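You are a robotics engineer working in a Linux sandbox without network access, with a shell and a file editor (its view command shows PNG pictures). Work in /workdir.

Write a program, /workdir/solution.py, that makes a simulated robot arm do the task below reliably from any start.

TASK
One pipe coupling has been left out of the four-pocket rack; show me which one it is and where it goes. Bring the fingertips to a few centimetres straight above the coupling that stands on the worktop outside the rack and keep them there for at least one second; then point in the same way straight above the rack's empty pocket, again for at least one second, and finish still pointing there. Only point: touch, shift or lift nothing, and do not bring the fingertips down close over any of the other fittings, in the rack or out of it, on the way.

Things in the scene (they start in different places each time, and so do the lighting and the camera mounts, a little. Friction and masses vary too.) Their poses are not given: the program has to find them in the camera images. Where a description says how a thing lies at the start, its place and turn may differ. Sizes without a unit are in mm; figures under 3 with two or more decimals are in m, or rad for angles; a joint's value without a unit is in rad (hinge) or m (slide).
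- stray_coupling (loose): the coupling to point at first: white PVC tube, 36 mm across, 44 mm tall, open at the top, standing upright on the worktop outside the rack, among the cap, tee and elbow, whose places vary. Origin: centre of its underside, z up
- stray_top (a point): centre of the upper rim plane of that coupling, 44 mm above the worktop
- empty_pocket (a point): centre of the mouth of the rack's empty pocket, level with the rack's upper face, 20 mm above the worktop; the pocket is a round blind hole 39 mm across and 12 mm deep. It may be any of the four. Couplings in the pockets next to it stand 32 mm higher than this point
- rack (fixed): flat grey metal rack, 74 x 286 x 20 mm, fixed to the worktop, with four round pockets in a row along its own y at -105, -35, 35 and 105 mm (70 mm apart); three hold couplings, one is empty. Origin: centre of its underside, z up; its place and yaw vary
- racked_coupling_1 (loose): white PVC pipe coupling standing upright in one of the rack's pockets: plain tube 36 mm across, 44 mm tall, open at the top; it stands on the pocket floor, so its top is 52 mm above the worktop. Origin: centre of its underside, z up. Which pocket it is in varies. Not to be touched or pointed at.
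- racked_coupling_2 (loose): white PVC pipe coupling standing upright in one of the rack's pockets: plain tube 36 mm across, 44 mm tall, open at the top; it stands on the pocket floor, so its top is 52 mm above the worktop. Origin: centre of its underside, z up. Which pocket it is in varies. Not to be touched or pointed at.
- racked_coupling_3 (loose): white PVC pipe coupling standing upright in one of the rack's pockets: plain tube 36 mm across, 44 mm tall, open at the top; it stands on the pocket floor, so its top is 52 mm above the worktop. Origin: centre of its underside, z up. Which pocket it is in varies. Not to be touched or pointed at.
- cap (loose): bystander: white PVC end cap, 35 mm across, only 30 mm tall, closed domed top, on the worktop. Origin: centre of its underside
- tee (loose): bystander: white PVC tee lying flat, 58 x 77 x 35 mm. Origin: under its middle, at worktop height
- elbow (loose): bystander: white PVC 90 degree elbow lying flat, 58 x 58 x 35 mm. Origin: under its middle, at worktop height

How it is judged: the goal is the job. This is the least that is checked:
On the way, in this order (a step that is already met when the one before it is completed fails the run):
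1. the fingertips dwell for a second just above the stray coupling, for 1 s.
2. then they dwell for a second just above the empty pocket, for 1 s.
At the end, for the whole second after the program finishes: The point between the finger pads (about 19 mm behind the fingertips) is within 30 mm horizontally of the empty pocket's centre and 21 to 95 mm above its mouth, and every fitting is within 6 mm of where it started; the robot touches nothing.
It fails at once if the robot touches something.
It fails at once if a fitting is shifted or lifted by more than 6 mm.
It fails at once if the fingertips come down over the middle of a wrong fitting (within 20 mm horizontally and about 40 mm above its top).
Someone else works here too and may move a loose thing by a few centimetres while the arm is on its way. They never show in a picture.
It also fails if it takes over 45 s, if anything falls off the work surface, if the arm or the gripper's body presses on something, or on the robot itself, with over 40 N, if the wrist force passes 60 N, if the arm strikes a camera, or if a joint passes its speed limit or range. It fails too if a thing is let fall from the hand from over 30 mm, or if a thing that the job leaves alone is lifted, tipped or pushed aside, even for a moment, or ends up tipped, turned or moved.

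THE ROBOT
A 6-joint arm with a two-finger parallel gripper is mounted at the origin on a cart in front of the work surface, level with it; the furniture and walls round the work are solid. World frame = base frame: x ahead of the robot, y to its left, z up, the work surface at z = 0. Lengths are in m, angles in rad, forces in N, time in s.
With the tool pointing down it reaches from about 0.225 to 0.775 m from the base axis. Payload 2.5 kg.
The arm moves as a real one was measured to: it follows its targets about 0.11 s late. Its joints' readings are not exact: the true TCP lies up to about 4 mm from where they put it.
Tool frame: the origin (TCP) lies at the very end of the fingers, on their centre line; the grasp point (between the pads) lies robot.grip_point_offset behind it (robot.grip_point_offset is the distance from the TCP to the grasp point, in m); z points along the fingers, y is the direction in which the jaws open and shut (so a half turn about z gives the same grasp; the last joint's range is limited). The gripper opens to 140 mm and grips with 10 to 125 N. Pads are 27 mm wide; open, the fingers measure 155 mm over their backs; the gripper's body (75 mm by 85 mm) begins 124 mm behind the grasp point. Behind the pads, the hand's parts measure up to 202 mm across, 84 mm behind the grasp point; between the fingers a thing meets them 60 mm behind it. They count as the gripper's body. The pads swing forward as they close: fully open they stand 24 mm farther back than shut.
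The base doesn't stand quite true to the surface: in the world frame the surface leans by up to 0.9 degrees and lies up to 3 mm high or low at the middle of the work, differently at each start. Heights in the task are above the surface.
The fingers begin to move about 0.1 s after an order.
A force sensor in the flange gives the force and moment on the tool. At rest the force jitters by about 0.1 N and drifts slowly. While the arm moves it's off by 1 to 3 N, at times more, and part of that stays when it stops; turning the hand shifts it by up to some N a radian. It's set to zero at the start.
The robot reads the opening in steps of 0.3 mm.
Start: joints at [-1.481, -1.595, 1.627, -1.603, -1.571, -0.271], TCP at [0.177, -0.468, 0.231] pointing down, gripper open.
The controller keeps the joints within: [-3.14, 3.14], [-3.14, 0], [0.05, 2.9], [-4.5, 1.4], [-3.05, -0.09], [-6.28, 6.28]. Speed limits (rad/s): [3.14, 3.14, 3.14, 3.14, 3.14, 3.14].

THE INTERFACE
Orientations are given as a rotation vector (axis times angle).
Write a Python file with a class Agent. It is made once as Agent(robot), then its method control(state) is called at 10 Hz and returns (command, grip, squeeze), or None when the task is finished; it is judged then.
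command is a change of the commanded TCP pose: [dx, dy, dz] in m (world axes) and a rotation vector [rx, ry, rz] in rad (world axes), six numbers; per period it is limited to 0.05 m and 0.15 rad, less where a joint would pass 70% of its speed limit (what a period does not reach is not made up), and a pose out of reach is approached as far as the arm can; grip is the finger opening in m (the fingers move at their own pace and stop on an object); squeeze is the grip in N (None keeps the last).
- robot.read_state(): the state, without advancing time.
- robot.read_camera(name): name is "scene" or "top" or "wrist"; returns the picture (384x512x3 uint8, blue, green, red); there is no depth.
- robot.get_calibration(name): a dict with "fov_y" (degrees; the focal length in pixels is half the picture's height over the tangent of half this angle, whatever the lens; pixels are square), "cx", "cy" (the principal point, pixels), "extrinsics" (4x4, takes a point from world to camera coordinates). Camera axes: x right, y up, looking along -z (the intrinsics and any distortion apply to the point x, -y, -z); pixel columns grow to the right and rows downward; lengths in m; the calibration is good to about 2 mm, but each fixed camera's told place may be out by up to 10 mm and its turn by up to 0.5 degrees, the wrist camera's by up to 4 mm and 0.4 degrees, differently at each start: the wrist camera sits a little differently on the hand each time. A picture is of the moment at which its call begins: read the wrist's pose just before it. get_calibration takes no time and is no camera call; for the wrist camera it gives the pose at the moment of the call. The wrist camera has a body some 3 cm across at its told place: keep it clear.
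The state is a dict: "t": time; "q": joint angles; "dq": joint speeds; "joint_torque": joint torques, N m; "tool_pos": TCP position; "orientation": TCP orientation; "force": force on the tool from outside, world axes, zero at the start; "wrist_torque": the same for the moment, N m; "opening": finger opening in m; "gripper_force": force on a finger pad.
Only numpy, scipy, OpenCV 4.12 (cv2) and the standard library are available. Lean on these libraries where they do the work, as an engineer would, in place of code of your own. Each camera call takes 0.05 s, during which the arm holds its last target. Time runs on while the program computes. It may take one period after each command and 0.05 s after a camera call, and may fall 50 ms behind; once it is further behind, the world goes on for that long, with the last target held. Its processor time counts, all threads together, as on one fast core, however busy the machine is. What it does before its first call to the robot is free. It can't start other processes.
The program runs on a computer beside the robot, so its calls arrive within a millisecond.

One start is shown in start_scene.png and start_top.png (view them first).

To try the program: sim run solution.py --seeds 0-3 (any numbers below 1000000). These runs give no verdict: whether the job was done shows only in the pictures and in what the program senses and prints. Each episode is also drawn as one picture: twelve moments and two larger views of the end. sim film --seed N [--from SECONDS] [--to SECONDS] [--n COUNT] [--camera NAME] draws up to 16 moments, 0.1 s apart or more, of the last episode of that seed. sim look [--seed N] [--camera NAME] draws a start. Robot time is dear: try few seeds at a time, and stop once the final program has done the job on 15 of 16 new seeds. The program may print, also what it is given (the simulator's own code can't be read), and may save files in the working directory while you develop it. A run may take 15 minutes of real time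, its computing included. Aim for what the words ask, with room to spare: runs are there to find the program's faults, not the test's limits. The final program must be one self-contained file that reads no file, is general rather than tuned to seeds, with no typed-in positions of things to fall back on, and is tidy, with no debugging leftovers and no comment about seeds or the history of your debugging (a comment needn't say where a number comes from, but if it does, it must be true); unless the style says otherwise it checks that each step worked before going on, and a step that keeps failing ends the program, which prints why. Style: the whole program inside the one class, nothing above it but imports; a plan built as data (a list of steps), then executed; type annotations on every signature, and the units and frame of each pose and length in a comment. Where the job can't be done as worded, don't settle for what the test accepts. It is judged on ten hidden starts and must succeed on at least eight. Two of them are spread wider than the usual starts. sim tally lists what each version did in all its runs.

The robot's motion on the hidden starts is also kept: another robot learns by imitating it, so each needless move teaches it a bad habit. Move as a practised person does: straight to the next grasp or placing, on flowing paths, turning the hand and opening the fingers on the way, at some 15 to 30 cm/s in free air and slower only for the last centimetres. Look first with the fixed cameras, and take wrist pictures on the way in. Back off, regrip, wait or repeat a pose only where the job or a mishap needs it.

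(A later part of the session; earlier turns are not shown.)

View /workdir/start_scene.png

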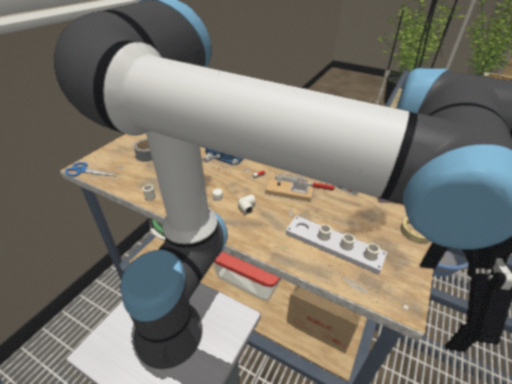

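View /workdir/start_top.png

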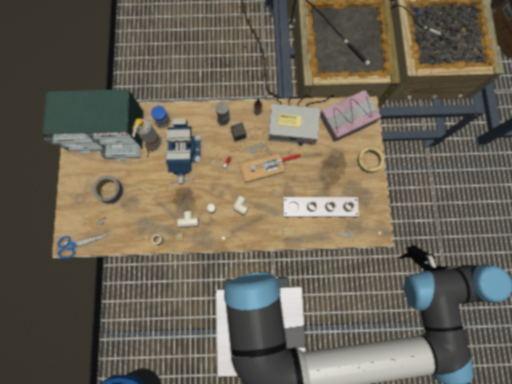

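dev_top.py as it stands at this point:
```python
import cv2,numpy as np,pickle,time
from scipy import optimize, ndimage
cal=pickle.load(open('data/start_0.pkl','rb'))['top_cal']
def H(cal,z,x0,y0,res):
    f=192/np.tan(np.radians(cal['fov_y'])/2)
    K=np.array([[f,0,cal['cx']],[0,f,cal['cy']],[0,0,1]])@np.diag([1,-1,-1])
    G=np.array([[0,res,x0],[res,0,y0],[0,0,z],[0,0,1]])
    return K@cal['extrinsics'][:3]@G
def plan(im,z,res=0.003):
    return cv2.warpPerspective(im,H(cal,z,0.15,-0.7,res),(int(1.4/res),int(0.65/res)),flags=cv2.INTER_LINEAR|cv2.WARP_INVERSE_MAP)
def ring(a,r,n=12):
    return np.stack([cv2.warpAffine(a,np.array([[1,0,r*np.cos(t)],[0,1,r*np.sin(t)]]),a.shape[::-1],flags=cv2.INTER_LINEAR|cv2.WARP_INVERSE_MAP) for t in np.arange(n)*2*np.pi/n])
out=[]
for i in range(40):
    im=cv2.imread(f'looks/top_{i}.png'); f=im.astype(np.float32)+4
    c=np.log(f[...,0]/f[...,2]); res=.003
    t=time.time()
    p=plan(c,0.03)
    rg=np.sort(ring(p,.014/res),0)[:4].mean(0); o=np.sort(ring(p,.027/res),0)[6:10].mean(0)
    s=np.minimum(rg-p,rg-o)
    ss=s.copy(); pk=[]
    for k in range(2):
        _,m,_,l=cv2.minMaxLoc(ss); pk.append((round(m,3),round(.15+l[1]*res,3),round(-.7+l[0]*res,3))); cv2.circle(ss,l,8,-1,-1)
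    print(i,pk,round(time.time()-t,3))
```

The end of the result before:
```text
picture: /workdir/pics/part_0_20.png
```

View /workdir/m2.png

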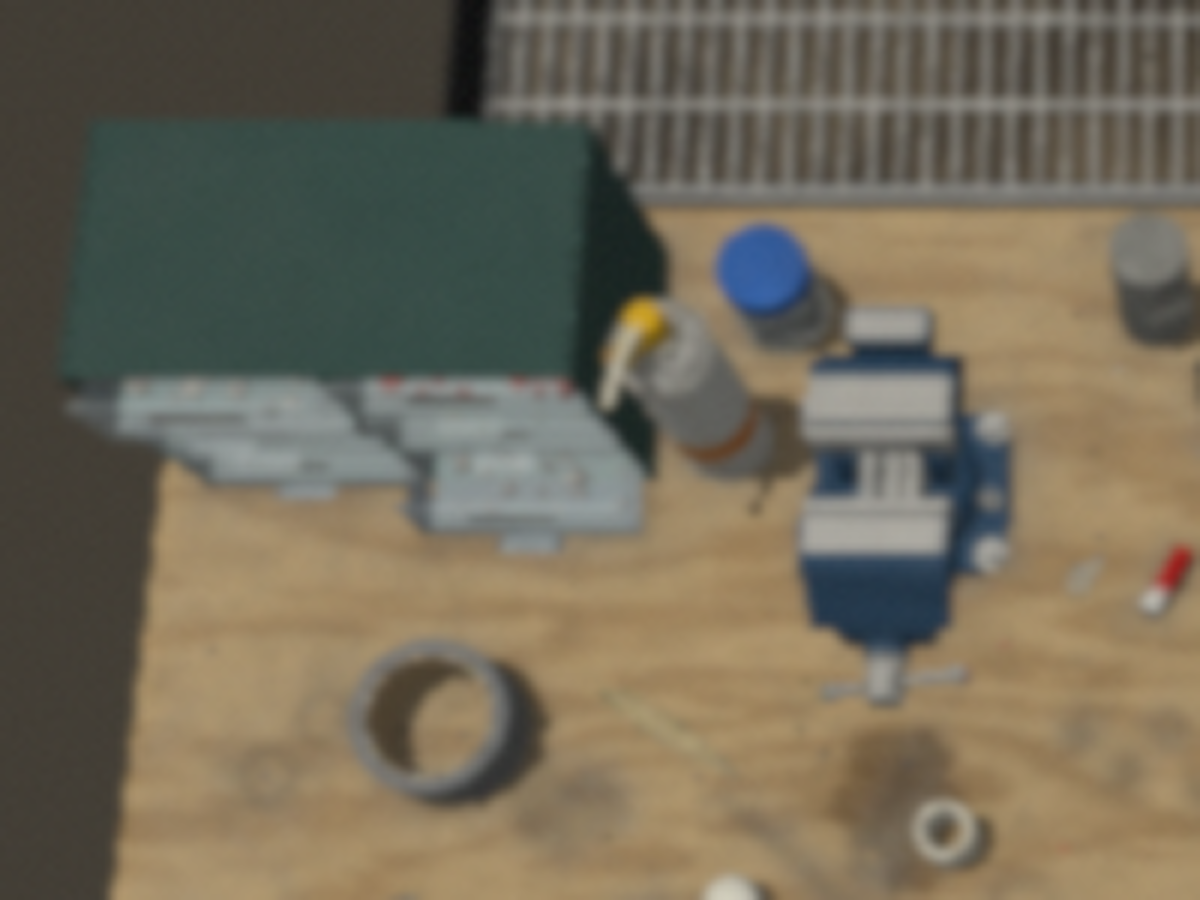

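```bash
cd /workdir; python3 -c "
import numpy as np,pickle
cal=pickle.load(open('data/start_0.pkl','rb'))['top_cal']
T=np.linalg.inv(cal['extrinsics']); f=192/np.tan(np.radians(cal['fov_y'])/2)
def ray(u,v):
    u=u/6+40;v=v/6+70; return T[:3,:3]@[(u-cal['cx'])/f,-(v-cal['cy'])/f,-1]
def at(p,z): r=ray(*p); return T[:3,3]+r*(z-T[2,3])/r[2]
for n,b,t in (('cab',(655,475),(575,378)),('bottle',(730,440),(643,320)),('pipe',(465,735),(432,718))):
    B=at(b,0); z=min(np.arange(0,.5,.005),key=lambda z:np.linalg.norm((at(t,z)-B)[:2])); print(n,B.round(3),z)
print(at((610,405),.2),at((880,640),.05),at((880,550),.09))
"
```

```text
cab [0.724 0.451 0.   ] 0.165
bottle [0.749 0.401 0.   ] 0.195
pipe [0.547 0.565 0.   ] 0.055
[0.69490221 0.41629586 0.2       ] [0.59511484 0.28636734 0.05      ] [0.64175918 0.28031955 0.09      ]
```

```bash
cd /workdir; cat > solution.py <<'E'
from typing import Any, Callable, Generator, Iterator, NamedTuple, Optional

import cv2
import numpy as np
from scipy.optimize import minimize
from scipy.spatial.transform import Rotation


class Agent:
    """Points at the stray pipe coupling, then at the empty pocket of the rack.

    The top camera finds both targets; the wrist camera confirms and refines each on
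    the way in. Things are told apart by tint, log(blue / red), which shadows hardly
    change: the wood is lowest, the PVC is higher and the grey rack is highest.

    Lengths are in m, angles in rad, times in s. Positions are in the world (base)
    frame unless a comment names another. A rack pose is (x, y, heading of its row).
    """

    class Step(NamedTuple):
        action: str  # "survey", "approach", "dwell" or "withdraw"
        target: str = ""  # "coupling" or "pocket"

    class View(NamedTuple):
        tint: np.ndarray  # log(blue / red) per pixel, NaN where the black hand hides the view
        projection: np.ndarray  # 3x4, from world (m) to pixels
        eye: np.ndarray  # camera position (m, world)

    class StepFailed(Exception):
        """A step's check did not pass; the message says why."""

    Command = tuple[np.ndarray, float, float]  # TCP change (m, rad, world), opening (m), grip (N)

    # The things (m; heights above the worktop).
    TUBE_RADIUS = 0.018
    TUBE_WALL_RADIUS = 0.016  # to the middle of the wall
    TUBE_HEIGHT = 0.044
    RACK_HALF = (0.143, 0.037)  # rack frame: along and across the row
    RACK_HEIGHT = 0.020
    RACKED_TOP = 0.052
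    POCKETS = (-0.105, -0.035, 0.035, 0.105)  # rack frame, along the row

    # Looking.
    SURVEY_CENTRE = (0.48, 0.0)  # m, world: middle of the reachable area ahead of the robot
    SURVEY_HALF = (0.27, 0.64)  # m, half its size in world x and y
    LOOK_RANGE = 0.22  # m, horizontal distance to the target within which wrist pictures are taken
    COUPLING_SEARCH = 0.10  # m, how far round its last place the coupling is sought
    RACK_SEARCH = 0.032  # m, the same for the rack
    MIN_RING = 0.06  # least tint contrast of the coupling's wall to its bore and surround
    MIN_EDGE = 0.12  # least tint contrast across the rack's edges
    MIN_POCKET_LEAD = 0.01  # least tint by which the empty pocket stands out from the full ones

    # Moving.
    HOVER = {"coupling": TUBE_HEIGHT + 0.040, "pocket": RACK_HEIGHT + 0.040}  # m, fingertip z
    TRAVEL_HEIGHT = 0.13  # m, fingertip z: well above the tallest fitting
    CORNER = 0.10  # m, horizontal length of the curves that begin and end a move
    MIN_RADIUS = 0.27  # m, paths bow out to stay this far from the base axis
    COMMIT = 0.06  # m, the last part of a path, entered only with the target confirmed
    WITHDRAWAL = (-0.07, 0.0, 0.08)  # m, world: a shift that uncovers what the fingers hide
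    POINTING = (np.pi, 0.0, 0.0)  # rad, world rotation vector: fingers down, camera ahead
    OPENING = 0.004  # m, fingers together without pressing on each other
    SQUEEZE = 10.0  # N
    SPEED = 0.27  # m/s
    ACCELERATION = 0.5  # m/s^2
    BRAKING = 0.3  # m/s^2
    RETARGET_SPEED = 0.12  # m/s at which a path's end follows a corrected target
    PERIOD = 0.1  # s
    PICTURE_TIME = 0.05  # s

    # Checks.
    DWELL = 1.3  # s
    ARRIVED = 0.004  # m, TCP to its goal
    MOVED = 0.012  # m, a shift of the target that is followed even while dwelling
    UNSEEN_LIMIT = 0.7  # s without a sight of the target before it counts as lost
    STEP_TIMEOUT = 10.0  # s
    CONTACT_FORCE = 15.0  # N
    MAX_FAILURES = 3

    def __init__(self, robot: Any) -> None:
        cv2.setNumThreads(1)
        self.robot = robot
        self.state: dict = {}
        self.commanded = np.zeros(3)  # m, world: the TCP position last ordered
        self.commanded_turn = Rotation.identity()  # world: the TCP orientation last ordered
        self.rack = np.zeros(3)  # rack pose (m, m, rad, world)
        self.places: dict[str, np.ndarray] = {}  # m, world (x, y) of each target
        self.seen_at: dict[str, float] = {}  # s, last sight of each target by the wrist camera
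        self.plan = [
            self.Step("survey"),
            self.Step("approach", "coupling"),
            self.Step("dwell", "coupling"),
            self.Step("approach", "pocket"),
            self.Step("dwell", "pocket"),
        ]
        self.commands = self.execute(self.plan)

    def control(self, state: dict) -> Optional[Command]:
        self.state = state
        if np.linalg.norm(state["force"]) > self.CONTACT_FORCE:
            print("Stopped: the hand has met something.")
            return None
        return next(self.commands, None)

    # ---------------------------------------------------------------- the plan

    def execute(self, plan: list[Step]) -> Iterator[Command]:
        """Runs the steps in order; a failed one is replaced by its remedy."""
        queue, failures = list(plan), 0
        while queue:
            step = queue.pop(0)
            try:
                yield from getattr(self, step.action)(step.target)
            except self.StepFailed as why:
                failures += 1
                print(f"Step '{step.action} {step.target}' failed: {why}.")
                if failures == self.MAX_FAILURES:
                    print(f"Stopped after {failures} failed steps.")
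                    return
                queue[:0] = self.remedy(step)
        print("Done: pointed at the stray coupling, now pointing at the empty pocket.")

    def remedy(self, failed: Step) -> list[Step]:
        """The steps that make another attempt at a failed one."""
        before = {"approach": ["withdraw"], "dwell": ["withdraw", "approach"]}
        return [self.Step(action, failed.target) for action in before.get(failed.action, [])] + [failed]

    def survey(self, _: str) -> Iterator[Command]:
        """Finds the rack, its empty pocket and the stray coupling with the top camera."""
        self.commanded = np.array(self.state["tool_pos"])
        self.commanded_turn = Rotation.from_rotvec(self.state["orientation"])
        view = self.look("top")
        self.rack, edge = self.find_rack(view)
        if edge < self.MIN_EDGE:
            raise self.StepFailed("the top camera shows no rack")
        self.places["pocket"], _ = self.emptiest_pocket(view, self.rack)
        self.places["coupling"], ring = self.find_coupling(view, self.SURVEY_CENTRE, self.SURVEY_HALF, 0.004)
        if ring < self.MIN_RING:
            raise self.StepFailed("the top camera shows no coupling outside the rack")
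        yield from ()

    def approach(self, target: str) -> Iterator[Command]:
        """One flowing move to above the target, steered by wrist pictures on the way in."""
        start, start_turn = self.commanded.copy(), self.commanded_turn
        turn = (Rotation.from_rotvec(self.POINTING) * start_turn.inv()).as_rotvec()  # rad, world
        aim = self.hover_point(target)  # m, world: where the path now ends
        done, speed = 0.0, 0.0  # share of the path, m/s
        deadline = self.state["t"] + self.STEP_TIMEOUT
        while done < 1.0 or np.linalg.norm(self.hover_point(target) - aim) > self.ARRIVED:
            if self.state["t"] > deadline:
                raise self.StepFailed("the target was not reached in time")
            period = self.PERIOD
            if np.linalg.norm(self.places[target] - self.commanded[:2]) < self.LOOK_RANGE:
                self.track(target)
                period += self.PICTURE_TIME
            error = self.hover_point(target) - aim
            aim = aim + self.limited(0.5 * error, self.RETARGET_SPEED * period)
            path, along = self.route(start, aim)
            free = (1.0 - done) * along[-1]  # m of path that may be travelled
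            if not self.in_sight(target) and free <= self.COMMIT + self.ARRIVED and speed < 0.05:
                raise self.StepFailed(f"the wrist camera does not show the {target}")
            if not self.in_sight(target) or np.linalg.norm(error) > 2 * self.MOVED:
                free = max(free - self.COMMIT, 0.0)
            speed = self.next_speed(speed, free, period)
            done = min(done + speed * period / along[-1], 1.0)
            turned = (1.0 - np.cos(np.pi * min(done / 0.8, 1.0))) / 2
            yield self.command(self.point_on(path, along, done), Rotation.from_rotvec(turned * turn) * start_turn)

    def dwell(self, target: str) -> Iterator[Command]:
        """Holds still until the fingertips have been above the target for DWELL seconds."""
        goal, since = self.commanded.copy(), self.state["t"]
        deadline = since + 3 * self.DWELL
        while self.state["t"] - since < self.DWELL:
            self.track(target)
            if not self.in_sight(target):
                raise self.StepFailed(f"the {target} is no longer in sight")
            if self.state["t"] > deadline:
                raise self.StepFailed(f"the fingertips do not settle above the {target}")
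            shift = np.linalg.norm(self.hover_point(target) - goal)
            if shift > self.MOVED:
                if target == "pocket":
                    raise self.StepFailed("the empty pocket is not under the fingertips")
                goal, deadline = self.hover_point(target), deadline + self.DWELL
            if np.linalg.norm(self.state["tool_pos"] - goal) > self.ARRIVED:
                since = self.state["t"]
            step = self.limited(goal - self.commanded, self.RETARGET_SPEED * self.PERIOD)
            yield self.command(self.commanded + step, self.commanded_turn)

    def withdraw(self, _: str) -> Iterator[Command]:
        """Draws the hand up and back, so that the wrist camera sees under the fingers."""
        for _ in range(3):
            yield self.command(self.commanded, self.commanded_turn)
        self.commanded = np.array(self.state["tool_pos"])
        start = self.commanded.copy()
        for share in (1.0 - np.cos(np.linspace(0.0, np.pi, 9)[1:])) / 2:
            shift = np.array(self.WITHDRAWAL) * [share**2, share**2, share]
            yield self.command(start + shift, self.commanded_turn)

    # ------------------------------------------------------------------ motion

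    def hover_point(self, target: str) -> np.ndarray:
        """Where the fingertips point at the target (m, world)."""
        return np.append(self.places[target], self.HOVER[target])

    def route(self, start: np.ndarray, end: np.ndarray) -> tuple[np.ndarray, np.ndarray]:
        """Points (m, world) of a path up, across and down, and the length (m) up to each."""
        top = np.append(start[:2], max(start[2], self.TRAVEL_HEIGHT))
        above = np.append(end[:2], self.TRAVEL_HEIGHT)
        corner = self.limited((above - top) / 2, self.CORNER)
        u = np.linspace(0.0, 1.0, 30)[:, None]
        rise = (1 - u) ** 2 * start + 2 * u * (1 - u) * top + u**2 * (top + corner)
        across = (1 - u) * (top + corner) + u * (above - corner)
        descent = (1 - u) ** 2 * (above - corner) + 2 * u * (1 - u) * above + u**2 * end
        path = np.vstack([rise, across, descent])

        span = end[:2] - start[:2]
        share = (path[:, :2] - start[:2]) @ span / max(span @ span, 1e-9)
        nearest = start[:2] + span * np.clip(-(start[:2] @ span) / max(span @ span, 1e-9), 0.0, 1.0)
        bow = nearest * max(self.MIN_RADIUS / np.linalg.norm(nearest) - 1.0, 0.0)
        path[:, :2] += np.sin(np.pi * share)[:, None] * bow
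        return path, np.append(0.0, np.cumsum(np.linalg.norm(np.diff(path, axis=0), axis=1)))

    def next_speed(self, speed: float, free: float, period: float) -> float:
        """The speed (m/s) for the coming period (s) that allows a stop within `free` (m)."""
        lag = self.BRAKING * period / 2
        stoppable = np.sqrt(lag**2 + 2 * self.BRAKING * (free + 1e-4)) - lag
        wanted = min(self.SPEED, speed + self.ACCELERATION * period, stoppable)
        return float(max(wanted, speed - 3 * self.BRAKING * period))

    def command(self, position: np.ndarray, turn: Rotation) -> Command:
        """The command that takes the ordered TCP pose to a position (m) and turn, both world."""
        change = np.append(position - self.commanded, (turn * self.commanded_turn.inv()).as_rotvec())
        self.commanded, self.commanded_turn = position.copy(), turn
        return change, self.OPENING, self.SQUEEZE

    @staticmethod
    def point_on(path: np.ndarray, along: np.ndarray, share: float) -> np.ndarray:
        """The point (m, world) at a share of a path's length."""
        return np.array([np.interp(share * along[-1], along, axis) for axis in path.T])

    @staticmethod
    def limited(vector: np.ndarray, length: float) -> np.ndarray:
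        """The vector, shortened to the given length if it is longer."""
        return vector * min(1.0, length / max(np.linalg.norm(vector), 1e-9))

    # -------------------------------------------------------------- perception

    def track(self, target: str) -> None:
        """Takes a wrist picture and updates the target's place if it shows clearly."""
        view = self.look("wrist")
        if target == "coupling":
            place, _ = self.find_coupling(view, self.places[target], (self.COUPLING_SEARCH,) * 2, 0.003)
            place, ring = self.find_coupling(view, place, (0.005, 0.005), 0.001)
            if ring < self.MIN_RING:
                return
        else:
            rack, edge = self.shift_rack(view, self.rack)
            place, lead = self.emptiest_pocket(view, rack)
            if edge < self.MIN_EDGE or lead < self.MIN_POCKET_LEAD:
                return
            self.rack = rack
        self.places[target], self.seen_at[target] = place, self.state["t"]

    def in_sight(self, target: str) -> bool:
        return self.state["t"] - self.seen_at.get(target, -np.inf) < self.UNSEEN_LIMIT

    def look(self, camera: str) -> View:
        calibration = self.robot.get_calibration(camera)
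        picture = self.robot.read_camera(camera)
        colour = cv2.GaussianBlur(picture.astype(np.float32), (0, 0), 0.5) + 4.0
        tint = np.log(colour[..., 0] / colour[..., 2])
        if camera == "wrist":
            grey = cv2.cvtColor(picture, cv2.COLOR_BGR2GRAY)
            hand = (grey < 0.22 * np.median(grey[: len(grey) // 2])).astype(np.uint8)
            tint[cv2.dilate(hand, np.ones((3, 3), np.uint8)) > 0] = np.nan
        focal = len(picture) / 2 / np.tan(np.radians(calibration["fov_y"]) / 2)  # pixels
        lens = np.array([[focal, 0, -calibration["cx"]], [0, -focal, -calibration["cy"]], [0, 0, -1]])
        extrinsics = np.asarray(calibration["extrinsics"])
        return self.View(tint, lens @ extrinsics[:3], np.linalg.inv(extrinsics)[:3, 3])

    def find_coupling(self, view: View, centre: Any, half: Any, pitch: float) -> tuple[np.ndarray, float]:
        """The place (m, world x, y) most like an upright open tube, and its tint contrast.

        Such a tube has PVC all round its wall, with wood seen through the bore and round
        the outside. The area searched is centre +- half (m, world), in steps of pitch (m).
        """
        probe, place_of = self.scan(view, centre, half, pitch)
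        circle, height = self.circle(12), self.TUBE_HEIGHT
        wall = probe(self.TUBE_WALL_RADIUS * circle, height / 2)
        ends = [probe(self.TUBE_WALL_RADIUS * circle, z) for z in (0.0, height)]
        surround = np.minimum(*[probe((self.TUBE_RADIUS + 0.007) * circle, z) for z in (0.0, height)])
        bore = np.fmin.reduce(probe(0.003 * self.circle(4), height / 2))

        pvc = np.sort(wall, axis=0)[:4].mean(axis=0)
        contrast = np.minimum(pvc - bore, pvc - self.mean_seen(surround, 5))
        contrast[np.isfinite(wall).sum(axis=0) < 6] = np.nan
        centred = self.mean_seen(np.concatenate(ends), 10) - self.mean_seen(surround, 5)
        best = np.argmax(np.nan_to_num(contrast + np.minimum(centred, 2 * contrast), nan=-np.inf))
        return place_of(best), float(np.nan_to_num(contrast.flat[best]))

    def find_rack(self, view: View) -> tuple[np.ndarray, float]:
        """The rack's pose (m, m, rad, world) in the surveyed area, and its edge contrast."""
        pitch = 0.006  # m
        probe, place_of = self.scan(view, self.SURVEY_CENTRE, self.SURVEY_HALF, pitch)
        plan = probe(np.zeros((1, 2)), self.RACK_HEIGHT)[0]
        plan = np.nan_to_num(np.clip(plan - np.nanmedian(plan), 0.0, 0.35))
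        x, y = np.mgrid[-28:29, -28:29] * pitch
        matches = []
        for heading in np.radians(np.arange(0, 180, 4)):
            along, across = x * np.cos(heading) + y * np.sin(heading), y * np.cos(heading) - x * np.sin(heading)
            outside = np.maximum(np.abs(along) - self.RACK_HALF[0], np.abs(across) - self.RACK_HALF[1])
            face, border = outside < 0.0, (outside > 0.0) & (outside < 0.018)
            response = cv2.filter2D(plan, -1, face / face.sum() - border / border.sum())
            matches.append((response.max(), *place_of(response.argmax()), heading))
        rough = np.array(max(matches)[1:])

        def misfit(pose: np.ndarray) -> float:
            return -float(np.mean(self.edge_contrasts(view, pose, 0.0, 1.0)[0]))

        simplex = rough + np.vstack([np.zeros(3), np.diag([pitch, pitch, 0.04])])
        fit = minimize(misfit, rough, method="Nelder-Mead",
                       options={"initial_simplex": simplex, "xatol": 1e-3, "fatol": 1e-2})
        return fit.x, float(np.nan_to_num(-fit.fun))

    def shift_rack(self, view: View, rack: np.ndarray) -> tuple[np.ndarray, float]:
        """The rack pose (m, m, rad, world) moved to fit this view, and its weaker edge contrast."""
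        (sides, ends), place_of = self.edge_contrasts(view, rack, self.RACK_SEARCH, 0.002)
        best = np.argmax(np.nan_to_num(sides + ends, nan=-np.inf))
        edge = np.minimum(sides, ends).flat[best]
        return np.append(place_of(best), rack[2]), float(np.nan_to_num(edge))

    def edge_contrasts(self, view: View, rack: np.ndarray, half: float, pitch: float) -> tuple[list, Callable]:
        """Tint steps across the rack's sides and ends, for its centre at each grid place.

        The grid is the rack pose's centre +- half (m, world), in steps of pitch (m).
        """
        probe, place_of = self.scan(view, rack[:2], (half, half), pitch)
        axes = np.array([[np.cos(rack[2]), np.sin(rack[2])], [-np.sin(rack[2]), np.cos(rack[2])]])
        contrasts = []
        for normal, count in ((1, 10), (0, 6)):
            spread = np.linspace(-0.85, 0.85, count)[:, None] * self.RACK_HALF[1 - normal] * axes[1 - normal]
            steps = []
            for outward in (axes[normal], -axes[normal]):
                edge = spread + self.RACK_HALF[normal] * outward
                wall_shows = (view.eye[:2] - rack[:2]) @ outward > self.RACK_HALF[normal]
                z = 0.0 if wall_shows else self.RACK_HEIGHT
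                steps += [probe(edge - gap * outward, z) - probe(edge + gap * outward, z) for gap in (0.002, 0.005)]
            contrasts.append(self.mean_seen(np.concatenate(steps), count))
        return contrasts, place_of

    def emptiest_pocket(self, view: View, rack: np.ndarray) -> tuple[np.ndarray, float]:
        """The pocket (m, world x, y) with the least PVC above it, and its lead in tint."""
        places = rack[:2] + np.outer(self.POCKETS, [np.cos(rack[2]), np.sin(rack[2])])
        tints = []
        for place in places:
            probe, _ = self.scan(view, place, (0.0, 0.0), 1.0)
            heights = np.linspace(self.RACK_HEIGHT, self.RACKED_TOP, 4)[1:3]
            wall = np.concatenate([probe(self.TUBE_WALL_RADIUS * self.circle(16), z) for z in heights])
            tints.append(self.mean_seen(wall, 12).item())
        ranked = [pocket for pocket in np.argsort(tints) if np.isfinite(tints[pocket])]
        if len(ranked) < 2:
            return places[0], 0.0
        return places[ranked[-1]], tints[ranked[-1]] - tints[ranked[-2]]

    @staticmethod
    def scan(view: View, centre: Any, half: Any, pitch: float) -> tuple[Callable, Callable]:
        """Two functions on a grid of places: centre +- half (m, world), in steps of pitch (m).

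        probe(offsets, z) gives one map per offset (m, world x, y): the tint seen at that
        offset from each place, at height z (m). place_of(flat index) gives a place (m, world).
        """
        rows, columns = (2 * round(size / pitch) + 1 for size in half)
        first = np.asarray(centre) - pitch * np.array([rows // 2, columns // 2])

        def probe(offsets: np.ndarray, z: float) -> np.ndarray:
            return np.stack([
                cv2.warpPerspective(
                    view.tint, view.projection @ np.array([[0, pitch, x], [pitch, 0, y], [0, 0, z], [0, 0, 1]]),
                    (columns, rows), flags=cv2.INTER_LINEAR | cv2.WARP_INVERSE_MAP, borderValue=np.nan)
                for x, y in first + offsets])

        def place_of(index: int) -> np.ndarray:
            return first + pitch * np.array(divmod(index, columns))

        return probe, place_of

    @staticmethod
    def circle(count: int) -> np.ndarray:
        """Evenly spaced unit vectors (x, y)."""
        angles = np.linspace(0.0, 2 * np.pi, count, endpoint=False)
        return np.column_stack([np.cos(angles), np.sin(angles)])

    @staticmethod
    def mean_seen(maps: np.ndarray, least: int) -> np.ndarray:
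        """The mean of the maps without their NaNs; NaN where fewer than `least` are left."""
        seen = np.isfinite(maps).sum(axis=0)
        return np.where(seen >= least, np.nansum(maps, axis=0) / np.maximum(seen, 1), np.nan)
E
cat > off.py <<'E'
import numpy as np,cv2,pickle,time,sys,glob
from solution import Agent
np.set_printoptions(precision=3,suppress=True,linewidth=160)
class Fake:
    def get_calibration(s,n): return s.cal
    def read_camera(s,n): return s.im
r=Fake(); a=Agent(r)
def px(v,p): q=v.projection@np.r_[p,1]; return q[:2]/q[2]
def top(ids):
    r.cal=pickle.load(open('data/start_0.pkl','rb'))['top_cal']; ims=[]
    for i in ids:
        r.im=cv2.imread(f'looks/top_{i}.png'); t=time.process_time(); v=a.look('top')
        rack,e=a.find_rack(v); t1=time.process_time(); p,l=a.emptiest_pocket(v,rack); c,g=a.find_coupling(v,a.SURVEY_CENTRE,a.SURVEY_HALF,.004)
        print(i,rack,round(e,2),'lead',round(l,3),c,round(g,3),round(t1-t,2),round(time.process_time()-t1,2))
        im=cv2.resize(r.im[140:265,120:410],None,fx=1.6,fy=1.6,interpolation=cv2.INTER_CUBIC)
        for q in (np.r_[p,.02],np.r_[c,.03]): cv2.circle(im,tuple(np.round((px(v,q)-[119.5,139.5])*1.6-.5).astype(int)),13,(0,0,255),1)
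        ims.append(im)
    cv2.imwrite('m.png',np.vstack([np.hstack(ims[i:i+4]) for i in range(0,len(ims),4)]))
def fly(f):
    d=pickle.load(open(f,'rb')); r.cal=d['cal']; r.im=d['top']; v=a.look('top')
    rack,e=a.find_rack(v); p,l=a.emptiest_pocket(v,rack); c,g=a.find_coupling(v,a.SURVEY_CENTRE,a.SURVEY_HALF,.004)
    print(f,rack,p,l,c,g)
    for leg,s,r.cal,r.im in d['log']:
        D=np.linalg.norm(s['tool_pos'][:2]-(p if leg else c))
        if D>.3: continue
        t=time.process_time(); v=a.look('wrist')
        if leg==0:
            q,g0=a.find_coupling(v,c,(.1,.1),.003); q,g=a.find_coupling(v,q,(.005,.005),.001); print(' c',round(D,3),q,round(g0,3),round(g,3),round(time.process_time()-t,3))
        else:
            k,e=a.shift_rack(v,rack); q,l=a.emptiest_pocket(v,k); print(' p',round(D,3),k,round(e,2),q,round(l,3),round(time.process_time()-t,3))
if __name__=='__main__':
    top(range(40))
    for f in sorted(glob.glob('data/fly*')): fly(f)
E
python3 off.py
```

View /workdir/m.png

```text
0 [ 0.388 -0.275  1.47 ] 0.21 lead 0.056 [0.476 0.248] 0.222 0.13 0.03
1 [ 0.592 -0.225  1.908] 0.23 lead 0.087 [0.54  0.156] 0.171 0.11 0.03
2 [ 0.487 -0.124  1.529] 0.26 lead 0.095 [0.708 0.248] 0.14 0.11 0.03
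3 [ 0.434 -0.142  1.74 ] 0.24 lead 0.058 [0.712 0.24 ] 0.167 0.11 0.03
4 [ 0.483 -0.137  1.563] 0.28 lead 0.033 [0.384 0.16 ] 0.286 0.12 0.03
5 [ 0.531 -0.23   1.622] 0.33 lead 0.066 [0.344 0.264] 0.268 0.1 0.03
6 [ 0.53  -0.171  1.571] 0.24 lead 0.04 [0.532 0.36 ] 0.185 0.12 0.03
7 [ 0.504 -0.207  1.579] 0.25 lead 0.038 [0.536 0.112] 0.261 0.1 0.03
8 [ 0.553 -0.21   1.911] 0.34 lead 0.093 [0.404 0.404] 0.298 0.11 0.03
9 [ 0.526 -0.212  1.736] 0.29 lead 0.041 [ 0.46  -0.016] 0.244 0.11 0.03
10 [ 0.536 -0.146  1.642] 0.25 lead 0.091 [0.34  0.344] 0.153 0.12 0.03
11 [ 0.341 -0.316  1.452] 0.22 lead 0.084 [0.456 0.236] 0.191 0.12 0.03
12 [ 0.468 -0.105  1.527] 0.26 lead 0.015 [0.708 0.248] 0.162 0.1 0.03
13 [ 0.44  -0.177  1.601] 0.21 lead 0.075 [0.5   0.052] 0.171 0.11 0.03
14 [ 0.513 -0.201  1.856] 0.26 lead 0.118 [0.44  0.388] 0.205 0.11 0.03
15 [ 0.42  -0.233  1.427] 0.25 lead 0.038 [0.388 0.456] 0.22 0.11 0.03
16 [ 0.508 -0.148  1.594] 0.29 lead 0.04 [0.512 0.136] 0.276 0.12 0.03
17 [ 0.495 -0.227  1.648] 0.23 lead 0.076 [0.468 0.088] 0.228 0.11 0.03
18 [ 0.462 -0.138  1.445] 0.26 lead 0.077 [0.432 0.132] 0.222 0.11 0.03
19 [ 0.491 -0.234  1.495] 0.26 lead 0.073 [ 0.528 -0.032] 0.218 0.1 0.03
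20 [ 0.446 -0.298  1.714] 0.19 lead 0.065 [0.708 0.264] 0.123 0.12 0.03
21 [ 0.394 -0.152  1.495] 0.23 lead 0.022 [0.48  0.096] 0.207 0.11 0.03
22 [ 0.483 -0.21   1.729] 0.31 lead 0.054 [0.444 0.104] 0.295 0.1 0.03
23 [ 0.479 -0.103  1.582] 0.25 lead 0.085 [0.7   0.272] 0.158 0.12 0.03
24 [ 0.532 -0.261  1.691] 0.24 lead 0.04 [ 0.468 -0.052] 0.183 0.1 0.03
25 [ 0.489 -0.275  1.71 ] 0.22 lead 0.084 [0.504 0.1  ] 0.14 0.12 0.03
26 [ 0.524 -0.221  1.742] 0.24 lead 0.066 [0.588 0.192] 0.199 0.11 0.03
27 [ 0.456 -0.231  1.634] 0.27 lead 0.055 [0.712 0.264] 0.172 0.11 0.03
28 [ 0.492 -0.165  1.559] 0.21 lead 0.017 [0.416 0.168] 0.234 0.11 0.03
29 [ 0.437 -0.272  1.564] 0.24 lead 0.063 [0.444 0.116] 0.179 0.11 0.03
30 [ 0.492 -0.159  1.708] 0.25 lead 0.089 [0.448 0.344] 0.141 0.13 0.03
31 [ 0.529 -0.198  1.748] 0.3 lead 0.042 [0.44  0.104] 0.285 0.12 0.03
32 [ 0.444 -0.07   1.671] 0.25 lead 0.015 [0.564 0.42 ] 0.179 0.12 0.03
33 [ 0.389 -0.281  1.481] 0.23 lead 0.02 [0.424 0.088] 0.198 0.11 0.03
34 [ 0.527 -0.245  1.786] 0.28 lead 0.083 [0.516 0.168] 0.256 0.11 0.03
35 [ 0.419 -0.24   1.915] 0.23 lead 0.078 [ 0.48  -0.028] 0.183 0.11 0.03
36 [ 0.362 -0.322  1.6  ] 0.27 lead 0.027 [0.452 0.172] 0.248 0.11 0.03
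37 [ 0.442 -0.282  1.79 ] 0.26 lead 0.038 [0.36  0.364] 0.25 0.12 0.03
38 [ 0.435 -0.339  1.654] 0.25 lead 0.041 [0.392 0.224] 0.212 0.12 0.03
39 [ 0.483 -0.25   1.532] 0.29 lead 0.062 [0.444 0.328] 0.267 0.11 0.03
data/fly_1.pkl [ 0.424 -0.341  1.716] [ 0.439 -0.445] 0.06194634363055229 [0.688 0.224] 0.11655738453070323
 c 0.3 [0.584 0.227] -0.003 0.011 0.007
 c 0.298 [0.598 0.317] 0.002 0.002 0.006
 c 0.298 [0.595 0.314] 0.018 0.018 0.006
 c 0.299 [0.589 0.316] 0.002 0.035 0.007
 p 0.269 [ 0.422 -0.327  1.716] 0.24 [ 0.437 -0.431] 0.083 0.005
 p 0.203 [ 0.422 -0.327  1.716] 0.3 [ 0.437 -0.431] 0.083 0.005
 p 0.146 [ 0.422 -0.327  1.716] 0.28 [ 0.437 -0.431] 0.073 0.005
 p 0.103 [ 0.42  -0.327  1.716] 0.3 [ 0.435 -0.431] 0.069 0.005
 p 0.078 [ 0.42  -0.329  1.716] 0.3 [ 0.435 -0.433] 0.067 0.005
 p 0.072 [ 0.42  -0.329  1.716] 0.28 [ 0.435 -0.433] 0.066 0.005
 p 0.071 [ 0.42  -0.329  1.716] 0.28 [ 0.435 -0.433] 0.068 0.005
data/fly_2.pkl [ 0.457 -0.123  1.544] [ 0.458 -0.088] 0.015145324170589447 [0.692 0.24 ] 0.1531525452931722
 c 0.297 [0.605 0.325] 0.079 0.175 0.006
 c 0.293 [0.605 0.337] 0.02 0.026 0.006
 c 0.291 [0.604 0.338] 0.017 0.028 0.006
 c 0.29 [0.589 0.172] 0.047 0.104 0.006
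 c 0.289 [0.593 0.17 ] 0.187 0.196 0.006
 c 0.29 [0.595 0.161] 0.125 0.14 0.006
 c 0.29 [0.596 0.159] 0.138 0.138 0.006
 c 0.291 [0.595 0.16 ] 0.06 0.065 0.006
 c 0.292 [0.592 0.166] 0.033 0.08 0.006
 c 0.292 [0.593 0.288] 0.06 0.06 0.006
 c 0.293 [0.592 0.319] 0.036 0.062 0.005
 c 0.293 [0.592 0.319] 0.036 0.055 0.006
 c 0.293 [0.592 0.319] 0.003 0.052 0.006
 c 0.293 [0.594 0.315] 0.014 0.06 0.006
 c 0.293 [0.594 0.315] 0.01 0.063 0.006
 c 0.293 [0.594 0.315] 0.015 0.062 0.006
 c 0.293 [0.594 0.315] 0.015 0.064 0.006
 p 0.269 [ 0.457 -0.127  1.544] 0.39 [ 0.458 -0.092] 0.11 0.006
 p 0.194 [ 0.457 -0.129  1.544] 0.4 [ 0.458 -0.094] 0.101 0.005
 p 0.121 [ 0.457 -0.129  1.544] 0.4 [ 0.458 -0.094] 0.095 0.005
 p 0.059 [ 0.457 -0.129  1.544] 0.38 [ 0.458 -0.094] 0.112 0.005
 p 0.016 [ 0.457 -0.129  1.544] 0.4 [ 0.458 -0.094] 0.115 0.005
 p 0.002 [ 0.457 -0.129  1.544] 0.37 [ 0.458 -0.094] 0.119 0.005
 p 0.002 [ 0.457 -0.129  1.544] 0.36 [ 0.458 -0.094] 0.12 0.005
data/fly_3.pkl [ 0.447 -0.142  1.507] [ 0.441 -0.247] 0.08759912848472595 [0.696 0.224] 0.15827723344167074
 c 0.299 [0.61 0.3 ] 0.002 0.023 0.006
 c 0.297 [0.6   0.242] -0.029 -0.029 0.006
 c 0.297 [0.601 0.311] 0.003 0.077 0.006
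 c 0.297 [0.601 0.325] 0.008 0.021 0.006
 c 0.298 [0.6   0.309] 0.036 0.055 0.006
 c 0.3 [0.6   0.311] 0.056 0.056 0.006
 p 0.267 [ 0.443 -0.136  1.507] 0.4 [ 0.437 -0.241] 0.105 0.006
 p 0.202 [ 0.443 -0.138  1.507] 0.35 [ 0.437 -0.243] 0.102 0.005
 p 0.157 [ 0.443 -0.138  1.507] 0.34 [ 0.437 -0.243] 0.096 0.005
 p 0.141 [ 0.443 -0.138  1.507] 0.33 [ 0.437 -0.243] 0.108 0.005
 p 0.14 [ 0.443 -0.138  1.507] 0.33 [ 0.437 -0.243] 0.112 0.005
```

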